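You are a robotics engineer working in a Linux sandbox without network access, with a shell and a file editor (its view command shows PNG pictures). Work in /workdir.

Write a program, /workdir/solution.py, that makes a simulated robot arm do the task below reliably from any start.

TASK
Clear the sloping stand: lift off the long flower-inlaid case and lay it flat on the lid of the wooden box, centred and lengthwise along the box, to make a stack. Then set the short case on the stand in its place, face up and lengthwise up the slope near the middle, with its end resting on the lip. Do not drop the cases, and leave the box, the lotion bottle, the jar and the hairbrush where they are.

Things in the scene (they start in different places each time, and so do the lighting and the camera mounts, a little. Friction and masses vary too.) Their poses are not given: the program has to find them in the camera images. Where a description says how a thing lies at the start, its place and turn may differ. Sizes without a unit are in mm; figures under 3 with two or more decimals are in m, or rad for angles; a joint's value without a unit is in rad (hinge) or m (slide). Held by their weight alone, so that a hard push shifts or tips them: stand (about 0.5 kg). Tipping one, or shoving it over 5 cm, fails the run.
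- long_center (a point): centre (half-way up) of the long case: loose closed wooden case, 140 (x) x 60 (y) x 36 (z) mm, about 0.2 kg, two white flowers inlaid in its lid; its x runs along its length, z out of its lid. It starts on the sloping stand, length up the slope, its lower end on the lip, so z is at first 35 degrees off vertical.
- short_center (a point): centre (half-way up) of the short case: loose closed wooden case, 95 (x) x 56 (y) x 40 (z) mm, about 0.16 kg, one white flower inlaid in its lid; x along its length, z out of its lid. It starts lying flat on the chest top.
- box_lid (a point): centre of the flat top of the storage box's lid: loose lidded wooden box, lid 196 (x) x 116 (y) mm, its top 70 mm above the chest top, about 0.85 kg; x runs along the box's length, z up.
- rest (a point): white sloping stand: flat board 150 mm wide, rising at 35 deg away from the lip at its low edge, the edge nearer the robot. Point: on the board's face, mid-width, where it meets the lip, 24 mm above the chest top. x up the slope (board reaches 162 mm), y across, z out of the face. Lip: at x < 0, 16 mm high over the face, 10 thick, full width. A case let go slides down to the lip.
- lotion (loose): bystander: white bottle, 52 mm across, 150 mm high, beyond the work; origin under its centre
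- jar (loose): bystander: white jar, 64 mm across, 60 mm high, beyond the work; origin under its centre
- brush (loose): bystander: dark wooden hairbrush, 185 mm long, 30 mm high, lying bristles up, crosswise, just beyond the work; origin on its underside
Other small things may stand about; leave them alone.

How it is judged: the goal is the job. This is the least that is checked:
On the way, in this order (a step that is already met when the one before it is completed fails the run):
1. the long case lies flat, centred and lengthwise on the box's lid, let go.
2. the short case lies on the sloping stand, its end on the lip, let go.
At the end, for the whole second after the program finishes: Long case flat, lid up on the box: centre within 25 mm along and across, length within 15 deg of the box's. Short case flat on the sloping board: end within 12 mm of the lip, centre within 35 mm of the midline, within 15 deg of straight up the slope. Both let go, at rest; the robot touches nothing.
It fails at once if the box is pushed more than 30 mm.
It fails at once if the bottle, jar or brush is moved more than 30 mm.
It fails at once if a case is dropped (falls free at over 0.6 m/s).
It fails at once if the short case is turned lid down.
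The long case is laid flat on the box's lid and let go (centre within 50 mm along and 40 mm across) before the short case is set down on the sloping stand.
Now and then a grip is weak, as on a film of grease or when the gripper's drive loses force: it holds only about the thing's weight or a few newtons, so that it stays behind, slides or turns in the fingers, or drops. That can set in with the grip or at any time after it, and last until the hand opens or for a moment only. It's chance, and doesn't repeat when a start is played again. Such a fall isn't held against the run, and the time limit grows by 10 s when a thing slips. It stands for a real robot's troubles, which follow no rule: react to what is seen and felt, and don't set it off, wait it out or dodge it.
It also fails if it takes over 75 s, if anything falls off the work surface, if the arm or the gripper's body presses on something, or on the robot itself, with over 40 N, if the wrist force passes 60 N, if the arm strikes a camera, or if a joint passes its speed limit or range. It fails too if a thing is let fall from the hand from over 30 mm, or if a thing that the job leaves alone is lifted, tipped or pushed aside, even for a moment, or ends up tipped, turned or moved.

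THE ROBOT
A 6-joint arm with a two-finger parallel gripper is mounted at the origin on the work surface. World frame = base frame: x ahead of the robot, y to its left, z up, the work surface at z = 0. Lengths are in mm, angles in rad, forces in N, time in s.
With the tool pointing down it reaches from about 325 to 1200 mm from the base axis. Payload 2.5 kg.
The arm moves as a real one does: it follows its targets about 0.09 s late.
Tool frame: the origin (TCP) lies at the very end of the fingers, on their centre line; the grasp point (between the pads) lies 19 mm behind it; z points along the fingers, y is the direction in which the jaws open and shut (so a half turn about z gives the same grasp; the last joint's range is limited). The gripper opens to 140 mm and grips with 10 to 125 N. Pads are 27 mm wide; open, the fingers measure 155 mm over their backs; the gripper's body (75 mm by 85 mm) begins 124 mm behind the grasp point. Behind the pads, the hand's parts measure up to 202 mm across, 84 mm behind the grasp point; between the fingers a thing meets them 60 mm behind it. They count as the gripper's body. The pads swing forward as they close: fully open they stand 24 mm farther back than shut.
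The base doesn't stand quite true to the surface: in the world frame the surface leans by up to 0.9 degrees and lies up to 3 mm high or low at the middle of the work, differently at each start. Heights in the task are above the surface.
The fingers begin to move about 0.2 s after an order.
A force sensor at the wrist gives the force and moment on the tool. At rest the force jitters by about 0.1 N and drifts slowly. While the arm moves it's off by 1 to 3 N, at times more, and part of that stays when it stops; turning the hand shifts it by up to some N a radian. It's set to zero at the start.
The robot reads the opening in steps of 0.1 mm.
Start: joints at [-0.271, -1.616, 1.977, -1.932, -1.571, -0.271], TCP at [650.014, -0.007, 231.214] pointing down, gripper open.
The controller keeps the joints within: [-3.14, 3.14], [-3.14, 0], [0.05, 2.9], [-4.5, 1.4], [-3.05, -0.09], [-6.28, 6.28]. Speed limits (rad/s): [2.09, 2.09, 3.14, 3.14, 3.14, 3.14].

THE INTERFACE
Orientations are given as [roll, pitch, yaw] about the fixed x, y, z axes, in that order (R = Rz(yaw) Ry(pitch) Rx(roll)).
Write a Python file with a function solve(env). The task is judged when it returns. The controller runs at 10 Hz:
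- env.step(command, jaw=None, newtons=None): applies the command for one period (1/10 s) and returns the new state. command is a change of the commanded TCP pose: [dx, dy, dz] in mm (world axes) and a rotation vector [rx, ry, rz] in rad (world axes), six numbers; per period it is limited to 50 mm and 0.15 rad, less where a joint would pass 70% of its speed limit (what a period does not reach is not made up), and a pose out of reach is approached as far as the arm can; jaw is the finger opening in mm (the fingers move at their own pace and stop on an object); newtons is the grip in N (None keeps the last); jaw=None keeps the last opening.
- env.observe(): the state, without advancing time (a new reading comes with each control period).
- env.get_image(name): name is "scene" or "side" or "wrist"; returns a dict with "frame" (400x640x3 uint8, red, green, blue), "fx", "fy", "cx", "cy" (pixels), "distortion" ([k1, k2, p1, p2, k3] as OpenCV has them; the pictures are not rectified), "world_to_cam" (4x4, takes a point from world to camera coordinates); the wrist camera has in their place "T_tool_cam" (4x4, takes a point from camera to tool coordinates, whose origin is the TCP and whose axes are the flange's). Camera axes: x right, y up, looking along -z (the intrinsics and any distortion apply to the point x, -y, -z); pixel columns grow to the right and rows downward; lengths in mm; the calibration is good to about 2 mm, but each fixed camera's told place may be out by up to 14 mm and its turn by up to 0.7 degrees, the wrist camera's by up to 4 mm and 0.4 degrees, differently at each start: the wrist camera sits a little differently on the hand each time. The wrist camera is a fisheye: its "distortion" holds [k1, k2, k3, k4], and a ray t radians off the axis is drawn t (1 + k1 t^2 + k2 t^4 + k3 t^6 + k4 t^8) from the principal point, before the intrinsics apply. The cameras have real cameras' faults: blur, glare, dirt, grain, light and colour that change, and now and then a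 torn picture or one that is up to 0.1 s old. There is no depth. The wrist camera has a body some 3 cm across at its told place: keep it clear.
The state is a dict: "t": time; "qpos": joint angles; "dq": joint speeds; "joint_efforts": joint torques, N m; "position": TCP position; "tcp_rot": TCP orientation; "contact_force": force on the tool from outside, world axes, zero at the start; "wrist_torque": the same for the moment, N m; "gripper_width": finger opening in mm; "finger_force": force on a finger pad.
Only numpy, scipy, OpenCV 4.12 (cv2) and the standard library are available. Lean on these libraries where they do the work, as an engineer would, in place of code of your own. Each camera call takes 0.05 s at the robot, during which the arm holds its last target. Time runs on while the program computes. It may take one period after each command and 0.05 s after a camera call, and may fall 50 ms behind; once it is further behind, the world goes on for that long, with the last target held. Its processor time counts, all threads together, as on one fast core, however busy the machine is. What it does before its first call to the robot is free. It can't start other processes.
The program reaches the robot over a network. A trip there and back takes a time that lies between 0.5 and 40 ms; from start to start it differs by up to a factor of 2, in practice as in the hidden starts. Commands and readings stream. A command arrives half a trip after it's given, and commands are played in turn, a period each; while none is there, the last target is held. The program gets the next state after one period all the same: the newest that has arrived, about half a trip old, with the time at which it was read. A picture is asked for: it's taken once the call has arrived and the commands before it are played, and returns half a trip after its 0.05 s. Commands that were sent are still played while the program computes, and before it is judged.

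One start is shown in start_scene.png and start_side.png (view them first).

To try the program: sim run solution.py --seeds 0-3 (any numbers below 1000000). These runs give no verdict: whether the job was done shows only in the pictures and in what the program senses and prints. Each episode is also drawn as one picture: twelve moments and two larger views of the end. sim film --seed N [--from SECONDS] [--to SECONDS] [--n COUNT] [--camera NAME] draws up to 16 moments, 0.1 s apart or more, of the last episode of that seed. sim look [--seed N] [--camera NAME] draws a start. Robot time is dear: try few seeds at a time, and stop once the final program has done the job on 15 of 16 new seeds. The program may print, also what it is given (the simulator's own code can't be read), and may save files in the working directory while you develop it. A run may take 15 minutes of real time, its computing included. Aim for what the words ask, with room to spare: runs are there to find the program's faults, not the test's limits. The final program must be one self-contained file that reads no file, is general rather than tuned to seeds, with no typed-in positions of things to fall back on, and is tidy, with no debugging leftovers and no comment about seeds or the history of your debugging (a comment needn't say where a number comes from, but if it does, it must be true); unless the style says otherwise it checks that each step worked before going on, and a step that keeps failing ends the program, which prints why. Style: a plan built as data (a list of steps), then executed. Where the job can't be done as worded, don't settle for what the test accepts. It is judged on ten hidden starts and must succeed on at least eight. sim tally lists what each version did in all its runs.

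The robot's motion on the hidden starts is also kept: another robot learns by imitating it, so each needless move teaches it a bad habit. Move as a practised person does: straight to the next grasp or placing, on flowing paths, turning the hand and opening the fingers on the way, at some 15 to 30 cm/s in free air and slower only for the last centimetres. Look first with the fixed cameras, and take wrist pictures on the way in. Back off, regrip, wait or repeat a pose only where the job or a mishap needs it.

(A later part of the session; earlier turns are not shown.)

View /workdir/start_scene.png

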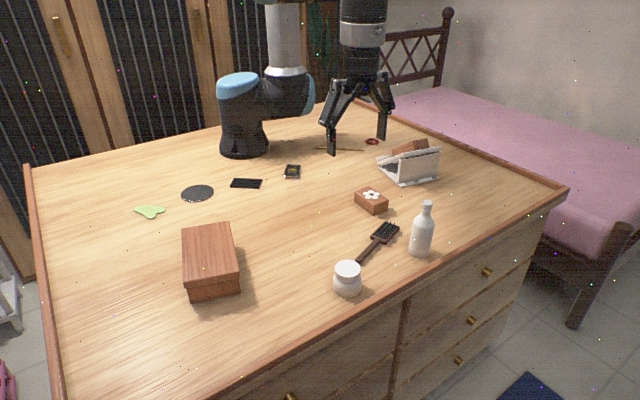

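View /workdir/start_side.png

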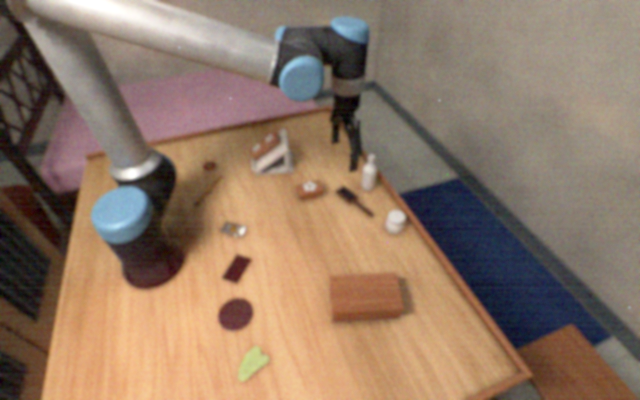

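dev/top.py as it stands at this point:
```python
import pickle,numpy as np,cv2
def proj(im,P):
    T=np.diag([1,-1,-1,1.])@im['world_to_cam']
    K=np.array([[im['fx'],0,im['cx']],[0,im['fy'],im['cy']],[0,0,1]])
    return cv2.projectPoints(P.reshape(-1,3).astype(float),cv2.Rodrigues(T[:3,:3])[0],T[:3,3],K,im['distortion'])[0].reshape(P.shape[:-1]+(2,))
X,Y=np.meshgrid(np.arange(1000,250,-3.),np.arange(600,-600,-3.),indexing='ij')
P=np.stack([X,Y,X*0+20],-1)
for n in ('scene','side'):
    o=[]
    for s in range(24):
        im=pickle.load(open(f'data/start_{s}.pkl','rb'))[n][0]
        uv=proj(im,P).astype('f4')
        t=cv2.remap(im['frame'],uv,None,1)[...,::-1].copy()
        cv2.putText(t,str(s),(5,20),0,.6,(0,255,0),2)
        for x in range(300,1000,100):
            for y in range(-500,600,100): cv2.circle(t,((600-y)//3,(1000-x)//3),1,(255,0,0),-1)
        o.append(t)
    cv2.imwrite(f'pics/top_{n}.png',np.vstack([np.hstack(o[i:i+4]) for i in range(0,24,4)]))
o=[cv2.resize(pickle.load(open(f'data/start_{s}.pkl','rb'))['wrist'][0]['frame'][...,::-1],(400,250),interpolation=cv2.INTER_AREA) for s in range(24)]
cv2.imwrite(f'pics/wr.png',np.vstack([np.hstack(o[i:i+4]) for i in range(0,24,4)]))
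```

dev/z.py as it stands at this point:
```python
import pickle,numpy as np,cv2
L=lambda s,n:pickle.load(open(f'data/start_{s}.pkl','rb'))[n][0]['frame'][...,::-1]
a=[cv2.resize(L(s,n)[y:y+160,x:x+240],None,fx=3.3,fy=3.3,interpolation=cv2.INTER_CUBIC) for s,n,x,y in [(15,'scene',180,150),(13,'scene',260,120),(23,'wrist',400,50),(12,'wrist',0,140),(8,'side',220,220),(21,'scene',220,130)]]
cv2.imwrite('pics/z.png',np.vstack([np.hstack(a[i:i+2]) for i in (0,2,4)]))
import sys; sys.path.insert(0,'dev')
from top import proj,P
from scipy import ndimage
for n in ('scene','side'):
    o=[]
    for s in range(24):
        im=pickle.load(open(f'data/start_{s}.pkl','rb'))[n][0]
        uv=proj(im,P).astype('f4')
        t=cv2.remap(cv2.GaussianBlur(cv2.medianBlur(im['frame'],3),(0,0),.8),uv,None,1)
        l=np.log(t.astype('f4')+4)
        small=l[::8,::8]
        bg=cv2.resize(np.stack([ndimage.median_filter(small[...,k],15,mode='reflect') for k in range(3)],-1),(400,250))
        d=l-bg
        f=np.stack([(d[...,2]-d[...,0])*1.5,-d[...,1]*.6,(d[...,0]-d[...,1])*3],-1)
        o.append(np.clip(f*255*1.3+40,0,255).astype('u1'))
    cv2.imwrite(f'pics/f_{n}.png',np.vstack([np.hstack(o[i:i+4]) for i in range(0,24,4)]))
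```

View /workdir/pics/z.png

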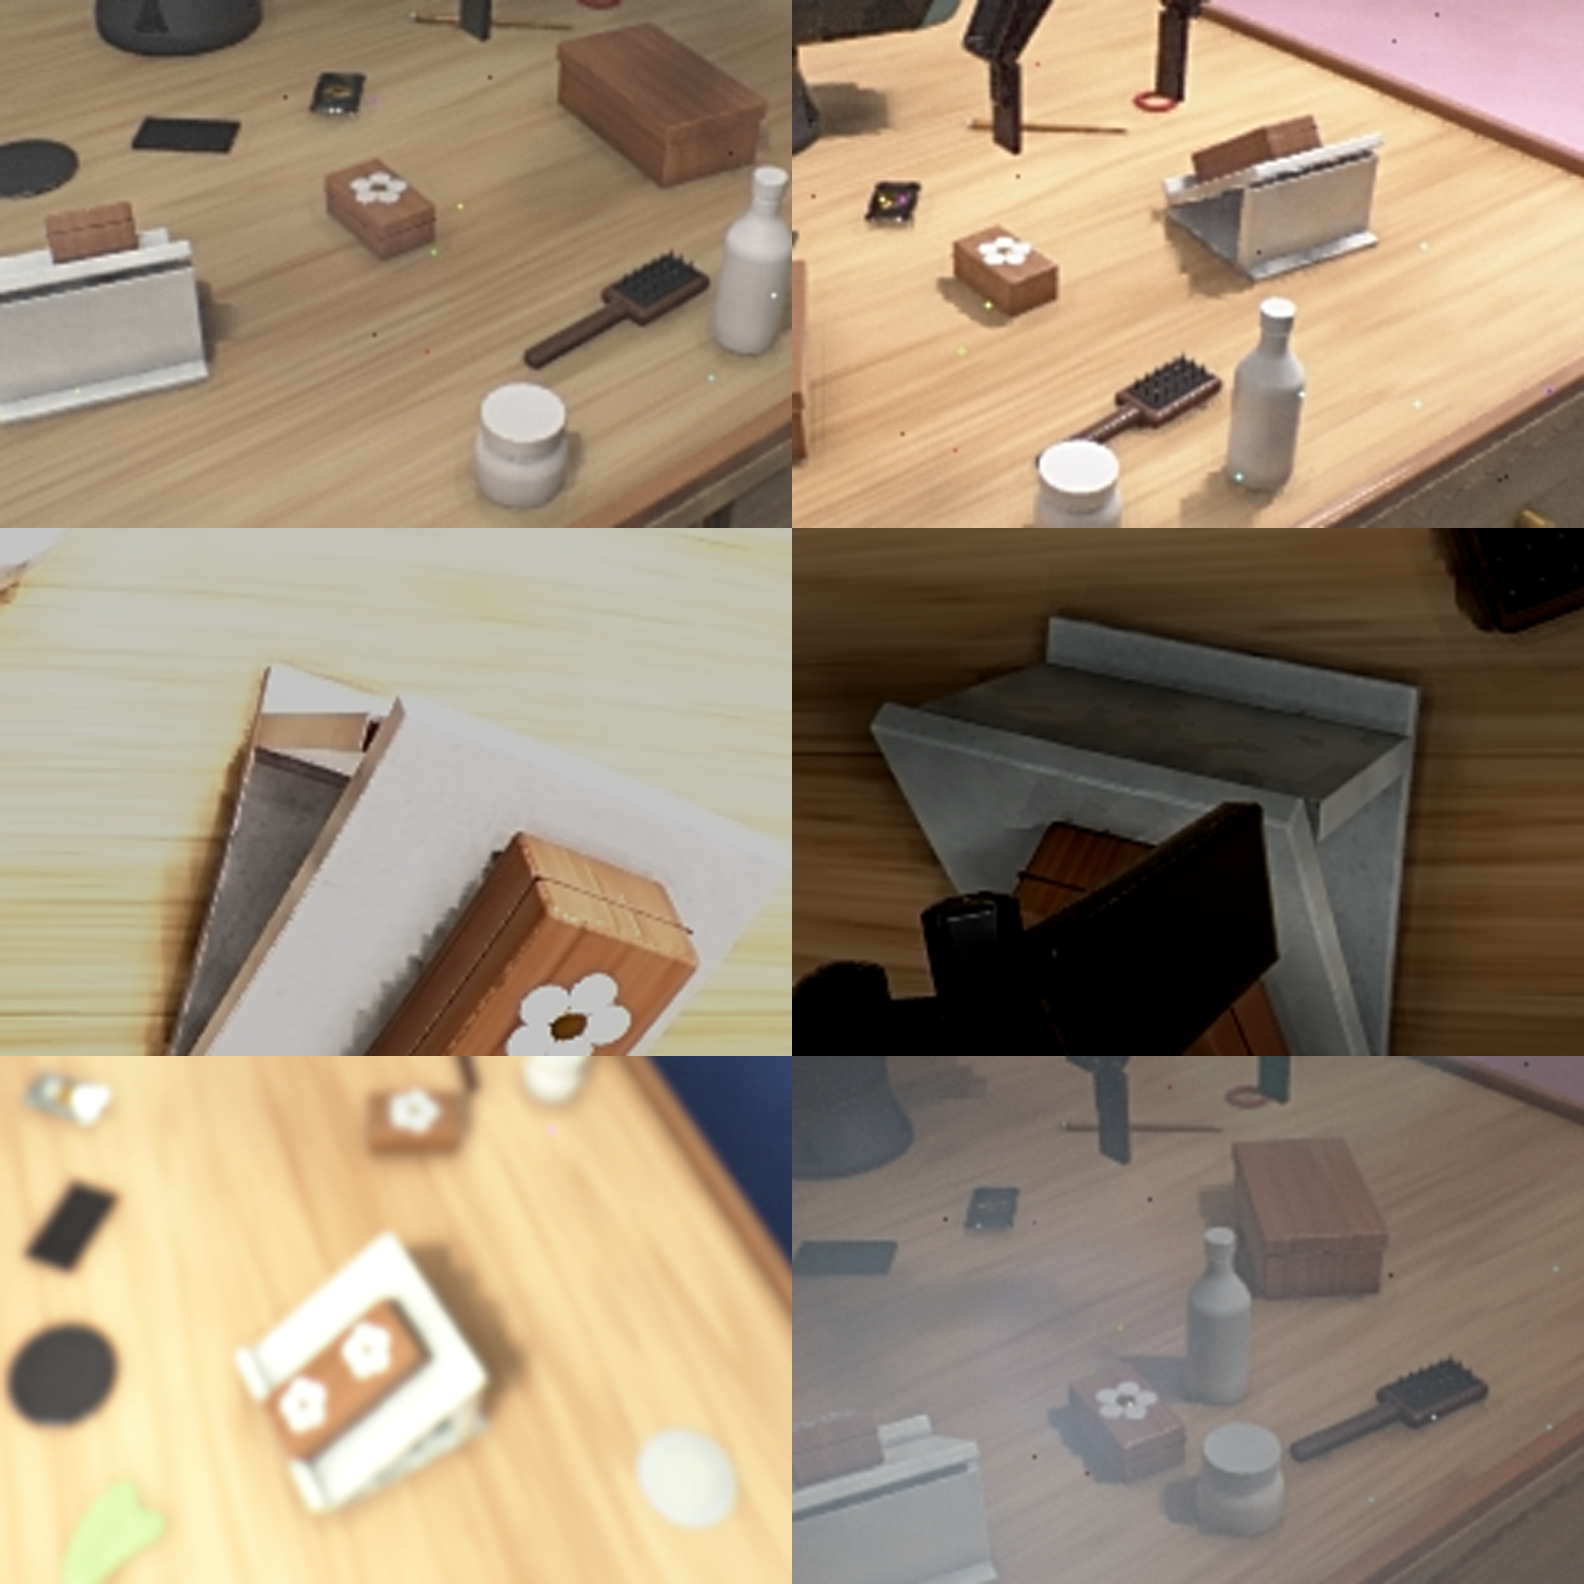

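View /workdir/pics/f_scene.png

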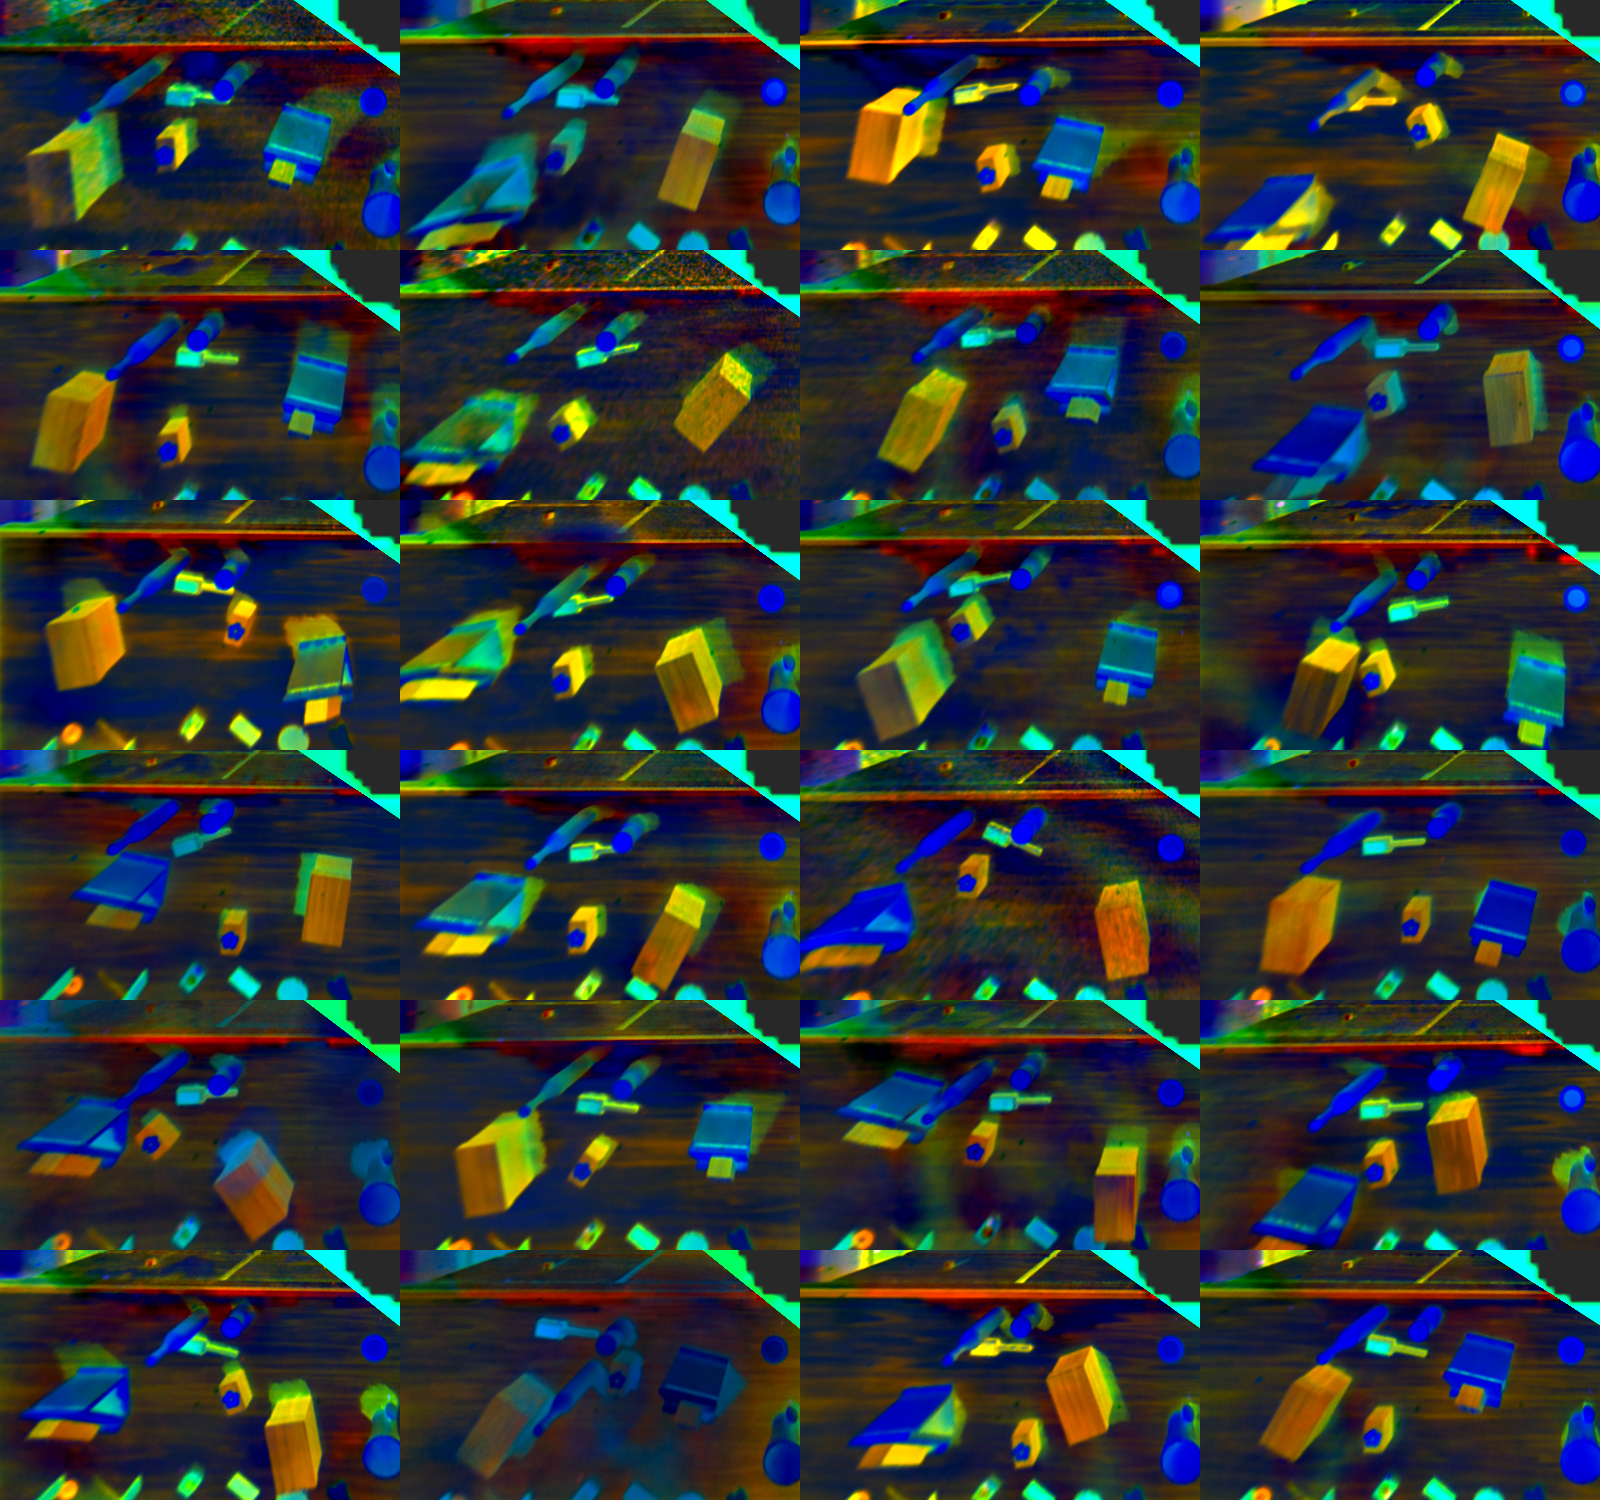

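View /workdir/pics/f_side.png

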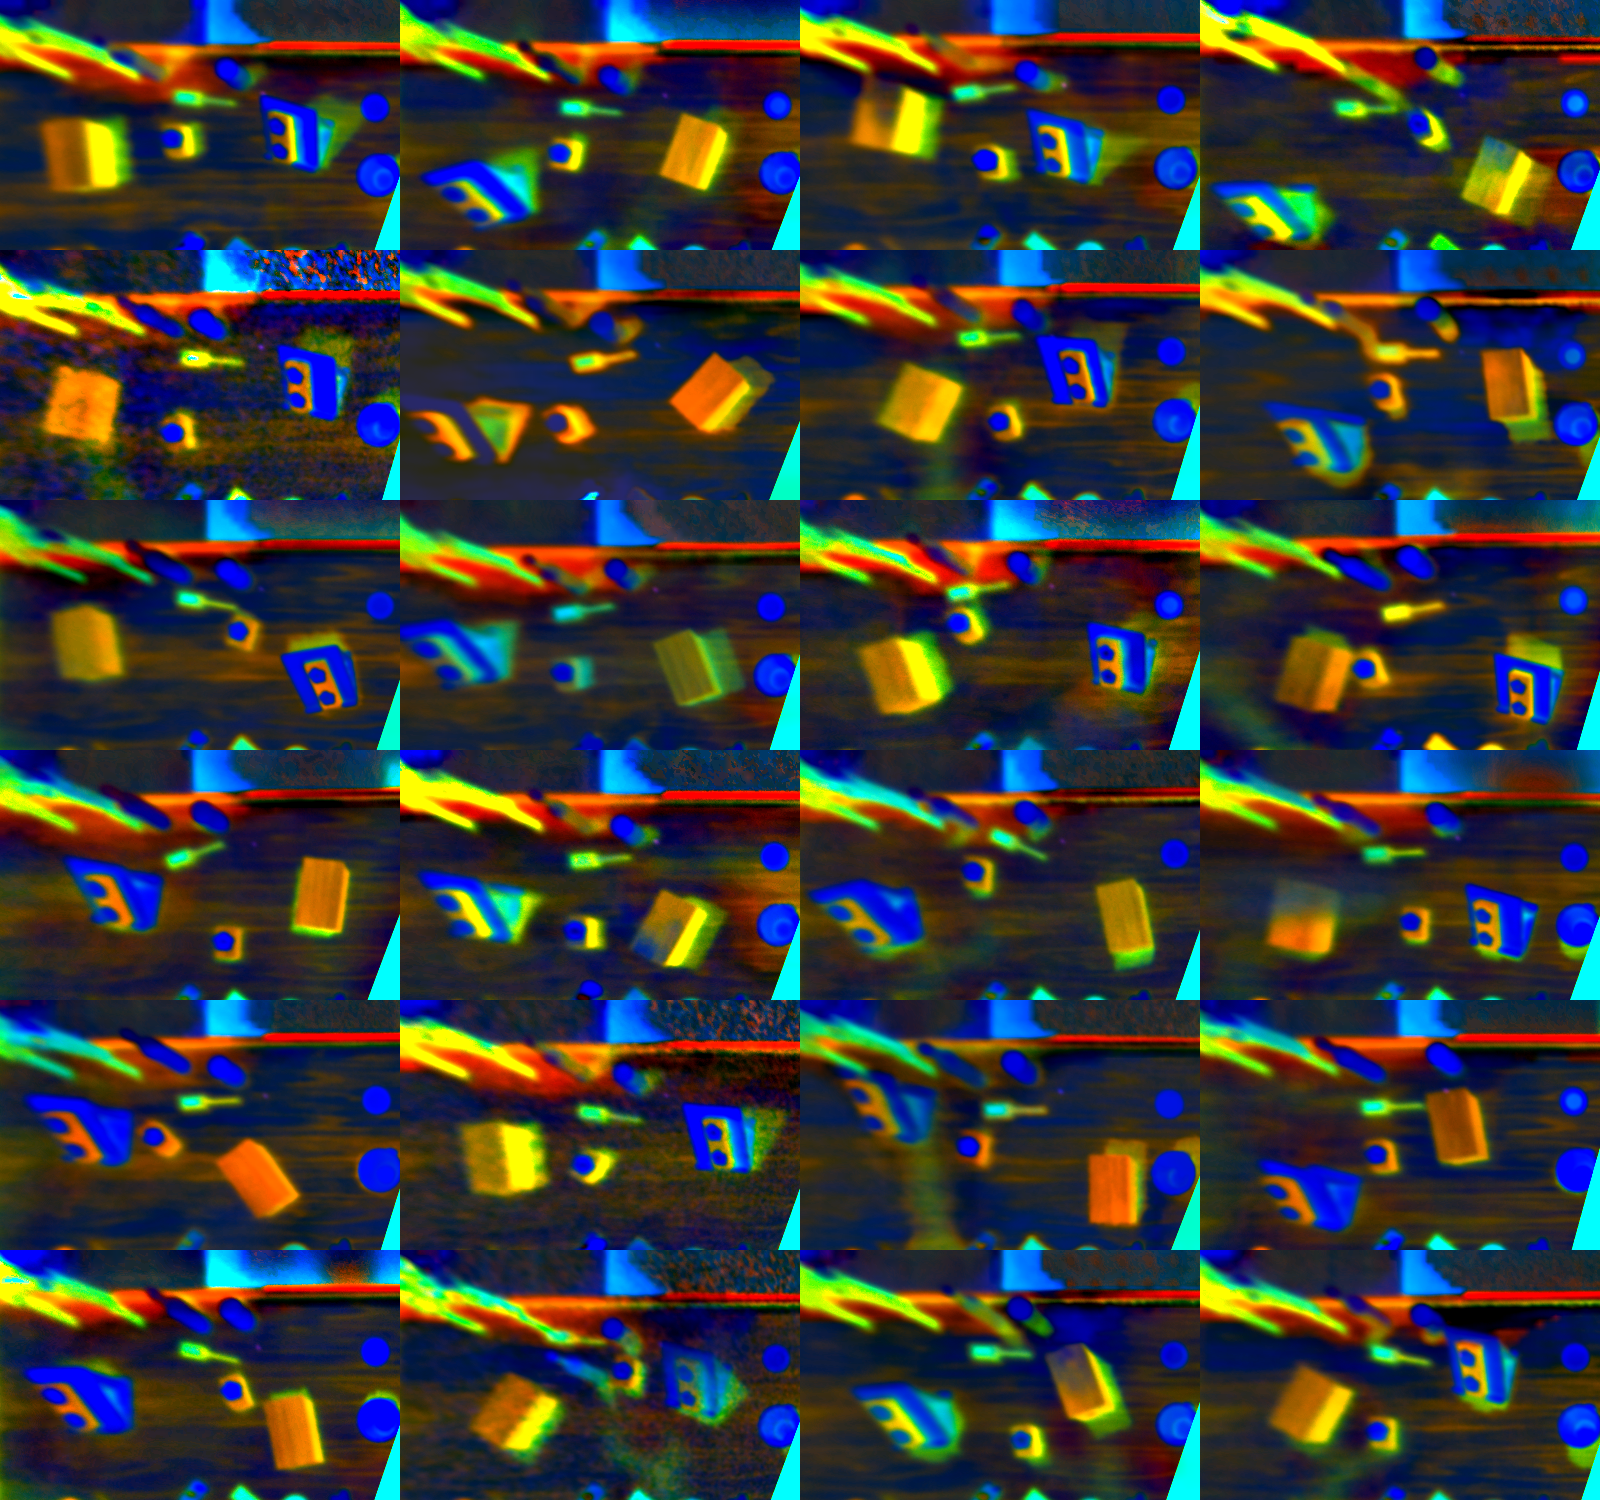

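```bash
cd /workdir; cat > dev/vis.py <<'E'
import itertools
import cv2
import numpy as np
from scipy import ndimage
from scipy.spatial.transform import Rotation

SLOPE = np.radians(35)

def pose(p=(0, 0, 0), yaw=0.0, pitch=0.0, roll=0.0):
    T = np.eye(4)
    T[:3, :3] = Rotation.from_euler("xyz", [roll, pitch, yaw]).as_matrix()
    T[:3, 3] = p
    return T

def apply(T, P):
    return P @ T[:3, :3].T + T[:3, 3]

def block(xs, ys, zs, frame=np.eye(4)):
    lims = np.array([xs, ys, zs], float)
    return frame @ pose(lims.mean(1)), np.ptp(lims, axis=1) / 2

def hidden(P, eye, blocks, shrink=0.3):
    out = np.zeros(len(P), bool)
    for T, half in blocks:
        a = (P - T[:3, 3]) @ T[:3, :3]
        d = (eye - P) @ T[:3, :3] + 1e-9
        h = np.copysign(half - shrink, d)
        near, far = (-h - a) / d, (h - a) / d
        near = np.maximum(np.maximum(near[:, 0], near[:, 1]), np.maximum(near[:, 2], 0))
        far = np.minimum(np.minimum(far[:, 0], far[:, 1]), np.minimum(far[:, 2], 1))
        out |= near < far
    return out

def block_edges(T, half, step):
    P, D = [], []
    for k in range(3):
        i, j = (k + 1) % 3, (k + 2) % 3
        n = int(round(2 * half[k] / step))
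        for a, b in itertools.product((-1, 1), repeat=2):
            p = np.zeros((n, 3))
            p[:, k] = ((np.arange(n) + .5) / max(n,1) * 2 - 1) * half[k]
            p[:, i], p[:, j] = a * half[i], b * half[j]
            P.append(p); D.append(np.tile(np.eye(3)[k], (n, 1)))
    return apply(T, np.vstack(P)), np.vstack(D) @ T[:3, :3].T

def ring(c, r, step, frame=np.eye(4)):
    a = np.linspace(0, 2*np.pi, int(2*np.pi*r/step), endpoint=False)
    u = np.c_[np.cos(a), np.sin(a), 0*a]
    return apply(frame, c + r*u), np.cross([0,0,1], u) @ frame[:3,:3].T

class Shape:
    def __init__(s, blocks, rings, step, wood=(), white=()):
        s.blocks = blocks
        e = [block_edges(T, h, step) for T, h in blocks] + rings
        s.P, s.D = np.vstack([a for a, _ in e]), np.vstack([b for _, b in e])

BOARD = pose((0, 0, 24), pitch=-SLOPE)
W=(-75,75)
STAND=[block((-10,162),W,(-10,0),BOARD), block((-10,0),W,(0,16),BOARD), block((-12,140),W,(0,8)), block((112,122),W,(8,92))]
SH={'box':Shape([block((-98,98),(-58,58),(0,70))],[],22),
 'short':Shape([block((-47.5,47.5),(-28,28),(0,40))],[ring((0,0,40),20,10)],12),
 'stand':Shape(STAND+[block((0,140),(-30,30),(0,36),BOARD)],[ring((x,0,36),18,14,BOARD) for x in (38,102)],25)}

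class View:
    def __init__(s, im, tool=None):
        s.im=im
        s.fish = 'T_tool_cam' in im
        flip=np.diag([1,-1,-1,1.])
        s.T = flip @ (np.linalg.inv(tool @ im['T_tool_cam']) if s.fish else im['world_to_cam'])
        s.eye=np.linalg.inv(s.T)[:3,3]
        s.f=np.array([im['fx'],im['fy']]); s.c=np.array([im['cx'],im['cy']]); s.k=im['distortion']
        rgb=cv2.GaussianBlur(cv2.medianBlur(im['frame'],3).astype('f4'),(0,0),.8)
        l=cv2.log(rgb+8)
        s.F=cv2.transform(l,np.array([[.33,.33,.33],[2,-2,0],[-1,0,1]],'f4'))
    def project(s,P):
        C=apply(s.T,P); xy=C[...,:2]; z=C[...,2:]
        k=s.k
        if s.fish:
            r=np.linalg.norm(xy,axis=-1,keepdims=True)+1e-9
            t=np.arctan2(r,z); q=t*t
            return xy/r*t*(1+q*(k[0]+q*(k[1]+q*(k[2]+q*k[3]))))*s.f+s.c
        xy=xy/z; q=np.minimum((xy**2).sum(-1,keepdims=True),1.5)
        return (xy*(1+q*(k[0]+q*(k[1]+q*k[4]))+2*(xy@k[[3,2]])[...,None])+q*k[[3,2]])*s.f+s.c
    def field(s,blur):
        gx=cv2.Sobel(s.F,-1,1,0,scale=1/8); gy=cv2.Sobel(s.F,-1,0,1,scale=1/8)
        one=np.ones((1,3),'f4')
        xx,yy,xy=(cv2.transform(a,one) for a in (gx*gx,gy*gy,gx*gy))
        e=xx+yy
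        floor=cv2.resize(cv2.blur(np.sqrt(e[::4,::4]),(15,15)),e.shape[::-1])**2
        n=e+1.5*floor+1e-6
        return cv2.GaussianBlur(cv2.merge([(xx-yy)/n,2*xy/n]),(0,0),blur)

def scores(view, fld, sh, Ts, dxy):
    """Ts (Y,4,4); dxy (M,2) -> (Y,M)"""
    P=(sh.P@Ts[:,:3,:3].transpose(0,2,1)+Ts[:,None,:3,3]); D=sh.D@Ts[:,:3,:3].transpose(0,2,1)
    eyes=np.einsum('yji,yj->yi',Ts[:,:3,:3],view.eye-Ts[:,:3,3])
    n=len(sh.P)
    vis=~hidden(np.tile(sh.P,(len(Ts),1)),np.repeat(eyes,n,0),sh.blocks).reshape(len(Ts),n)
    P,D=P[vis],D[vis]
    uv,ut,ux,uy=view.project(np.stack([P,P+D,P+[1,0,0],P+[0,1,0]])).astype('f4')
    t=ut-uv; L=np.linalg.norm(t,axis=1)
    w=np.c_[t[:,1]**2-t[:,0]**2,-2*t[:,0]*t[:,1]]/(L[:,None]+1e-9)
    G=np.c_[np.ones(len(dxy)),dxy].astype('f4').T
    mu,mv=(np.c_[uv[:,k],(ux-uv)[:,k],(uy-uv)[:,k]]@G for k in (0,1))
    v=cv2.remap(fld,mu,mv,cv2.INTER_NEAREST)
    A=np.equal.outer(np.arange(len(Ts)),np.nonzero(vis)[0]).astype('f4')
    A/=(A@L)[:,None]
    return (A*w[:,0])@np.ascontiguousarray(v[...,0])+(A*w[:,1])@np.ascontiguousarray(v[...,1])

def sweep(view,fld,sh,yaws,step=8,n=15):
    xs=np.arange(380,900,step*n); ys=np.arange(-480,500,step*n)
    g=(np.arange(n)-n//2)*step
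    dxy=np.array(list(itertools.product(g,g)))
    R=np.array([pose(yaw=a) for a in yaws])
    rows=[]
    for x in xs:
        row=[]
        for y in ys:
            R[:,:2,3]=x,y
            row.append(scores(view,fld,sh,R,dxy).reshape(-1,n,n))
        rows.append(row)
    return np.block(rows),(xs[:,None]+g).ravel(),(ys[:,None]+g).ravel()

def draw(img,view,sh,T,col,k=1):
    P=apply(T,sh.P); vis=~hidden(P,view.eye,[(T@a,h) for a,h in sh.blocks])
    for u in view.project(P[vis]): cv2.circle(img,tuple(np.round((u+.5)*k-.5).astype(int)),1,col,-1)
E
cat > dev/t1.py <<'E'
import sys,pickle,time; sys.path.insert(0,'dev')
from vis import *
cv2.setNumThreads(1)
o=[]
for s in range(24):
    d=pickle.load(open(f'data/start_{s}.pkl','rb'))
    t0=time.process_time()
    V=[View(d[n][0]) for n in('scene','side')]; F=[v.field(1.5) for v in V]
    imgs=[v.im['frame'][...,::-1].copy() for v in V]
    line=f'{s:2d}'
    for name,sh in SH.items():
        yaws=np.radians(np.arange(-48,49,8) if name=='stand' else np.arange(-90,90,10))
        S=[]
        for v,f in zip(V,F):
            a,xs,ys=sweep(v,f,sh,yaws); S.append(a)
        J=sum(ndimage.maximum_filter(a,(1,3,3)) for a in S)
        k,i,j=np.unravel_index(J.argmax(),J.shape); best=J.max()
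        J[:,max(i-6,0):i+7,max(j-6,0):j+7]=0
        line+=f' | {name} {xs[i]} {ys[j]:4d} {np.degrees(yaws[k]):4.0f} {best:.2f}/{J.max():.2f}'
        for v,im in zip(V,imgs): draw(im,v,sh,pose((xs[i],ys[j],0),yaws[k]),(0,255,0))
    print(line,round(time.process_time()-t0,2))
    o.append(np.hstack([imgs[0][120:320,160:480],imgs[1][130:370,220:440][:200]]))
cv2.imwrite('pics/z.png',np.vstack([np.hstack(o[i:i+3]) for i in range(0,24,3)]))
E
OMP_NUM_THREADS=1 OPENBLAS_NUM_THREADS=1 python3 dev/t1.py
```

View /workdir/pics/z.png

```text
 0 | box 516  352   10 0.78/0.44 | short 564   72   10 0.68/0.45 | stand 516 -272  -24 0.74/0.42 0.59
 1 | box 548 -296  -20 1.19/0.55 | short 540  104  -10 0.74/0.50 | stand 348  288   16 0.69/0.44 0.59
 2 | box 628  296  -10 0.92/0.51 | short 500   16   10 0.74/0.53 | stand 476 -200  -16 0.85/0.40 0.58
 3 | box 468 -304  -20 0.91/0.48 | short 620  -80   30 0.79/0.43 | stand 324  352    0 0.42/0.38 0.57
 4 | box 524  336  -10 0.86/0.41 | short 436   64   10 0.74/0.48 | stand 516 -336  -16 0.80/0.45 0.56
 5 | box 564 -352  -40 1.07/0.49 | short 468   96   30 0.77/0.46 | stand 380  376   -8 0.54/0.40 0.56
 6 | box 532  208  -30 0.97/0.43 | short 476  -24   10 0.78/0.45 | stand 548 -264   -8 0.72/0.43 0.56
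 7 | box 580 -352   10 0.91/0.44 | short 564   32   20 0.68/0.40 | stand 356  216   -8 0.69/0.44 0.57
 8 | box 564  304   10 0.66/0.41 | short 620 -128  -20 0.64/0.45 | stand 412 -384    8 0.65/0.43 0.56
 9 | box 484 -288   20 1.04/0.41 | short 476   88   10 0.82/0.46 | stand 460  376    8 0.72/0.47 0.57
10 | box 460  272   20 0.95/0.46 | short 620   96   30 0.66/0.50 | stand 460 -360  -16 0.86/0.45 0.57
11 | box 468  224  -20 0.86/0.42 | short 484   80   20 0.74/0.50 | stand 356 -384  -16 0.87/0.37 0.55
12 | box 564 -384  -10 1.11/0.57 | short 428  -96    0 0.63/0.50 | stand 516  216   -8 0.58/0.42 0.51
13 | box 460 -224  -30 0.96/0.44 | short 460   40    0 0.81/0.44 | stand 452  336   -8 0.72/0.48 0.5
14 | box 484 -384   10 0.96/0.43 | short 620   72    0 0.67/0.44 | stand 420  336   16 0.64/0.40 0.5
15 | box 492  264  -10 0.83/0.46 | short 484  -56    0 0.81/0.43 | stand 428 -296  -16 0.80/0.40 0.51
16 | box 460 -192   40 0.92/0.46 | short 580  120   50 0.75/0.43 | stand 532  304    0 0.69/0.46 0.51
17 | box 516  280   10 0.90/0.43 | short 508   24  -30 0.72/0.47 | stand 516 -384    0 0.79/0.44 0.52
18 | box 436 -360    0 1.02/0.52 | short 564   64  -10 0.72/0.51 | stand 604  296   -8 0.63/0.44 0.51
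19 | box 604 -192   10 0.97/0.45 | short 516   48   10 0.78/0.45 | stand 340  248  -16 0.66/0.42 0.52
20 | box 436 -296   10 1.07/0.44 | short 572 -112   20 0.76/0.51 | stand 476  304    0 0.74/0.44 0.49
21 | box 500  240  -30 0.81/0.42 | short 620  -72  -10 0.56/0.41 | stand 532 -280  -16 0.64/0.41 0.49
22 | box 588 -256   20 0.97/0.50 | short 420  -88   10 0.77/0.47 | stand 420  216    8 0.73/0.46 0.48
23 | box 540  248  -30 0.91/0.44 | short 460   56    0 0.78/0.49 | stand 572 -240  -16 0.81/0.41 0.49
```

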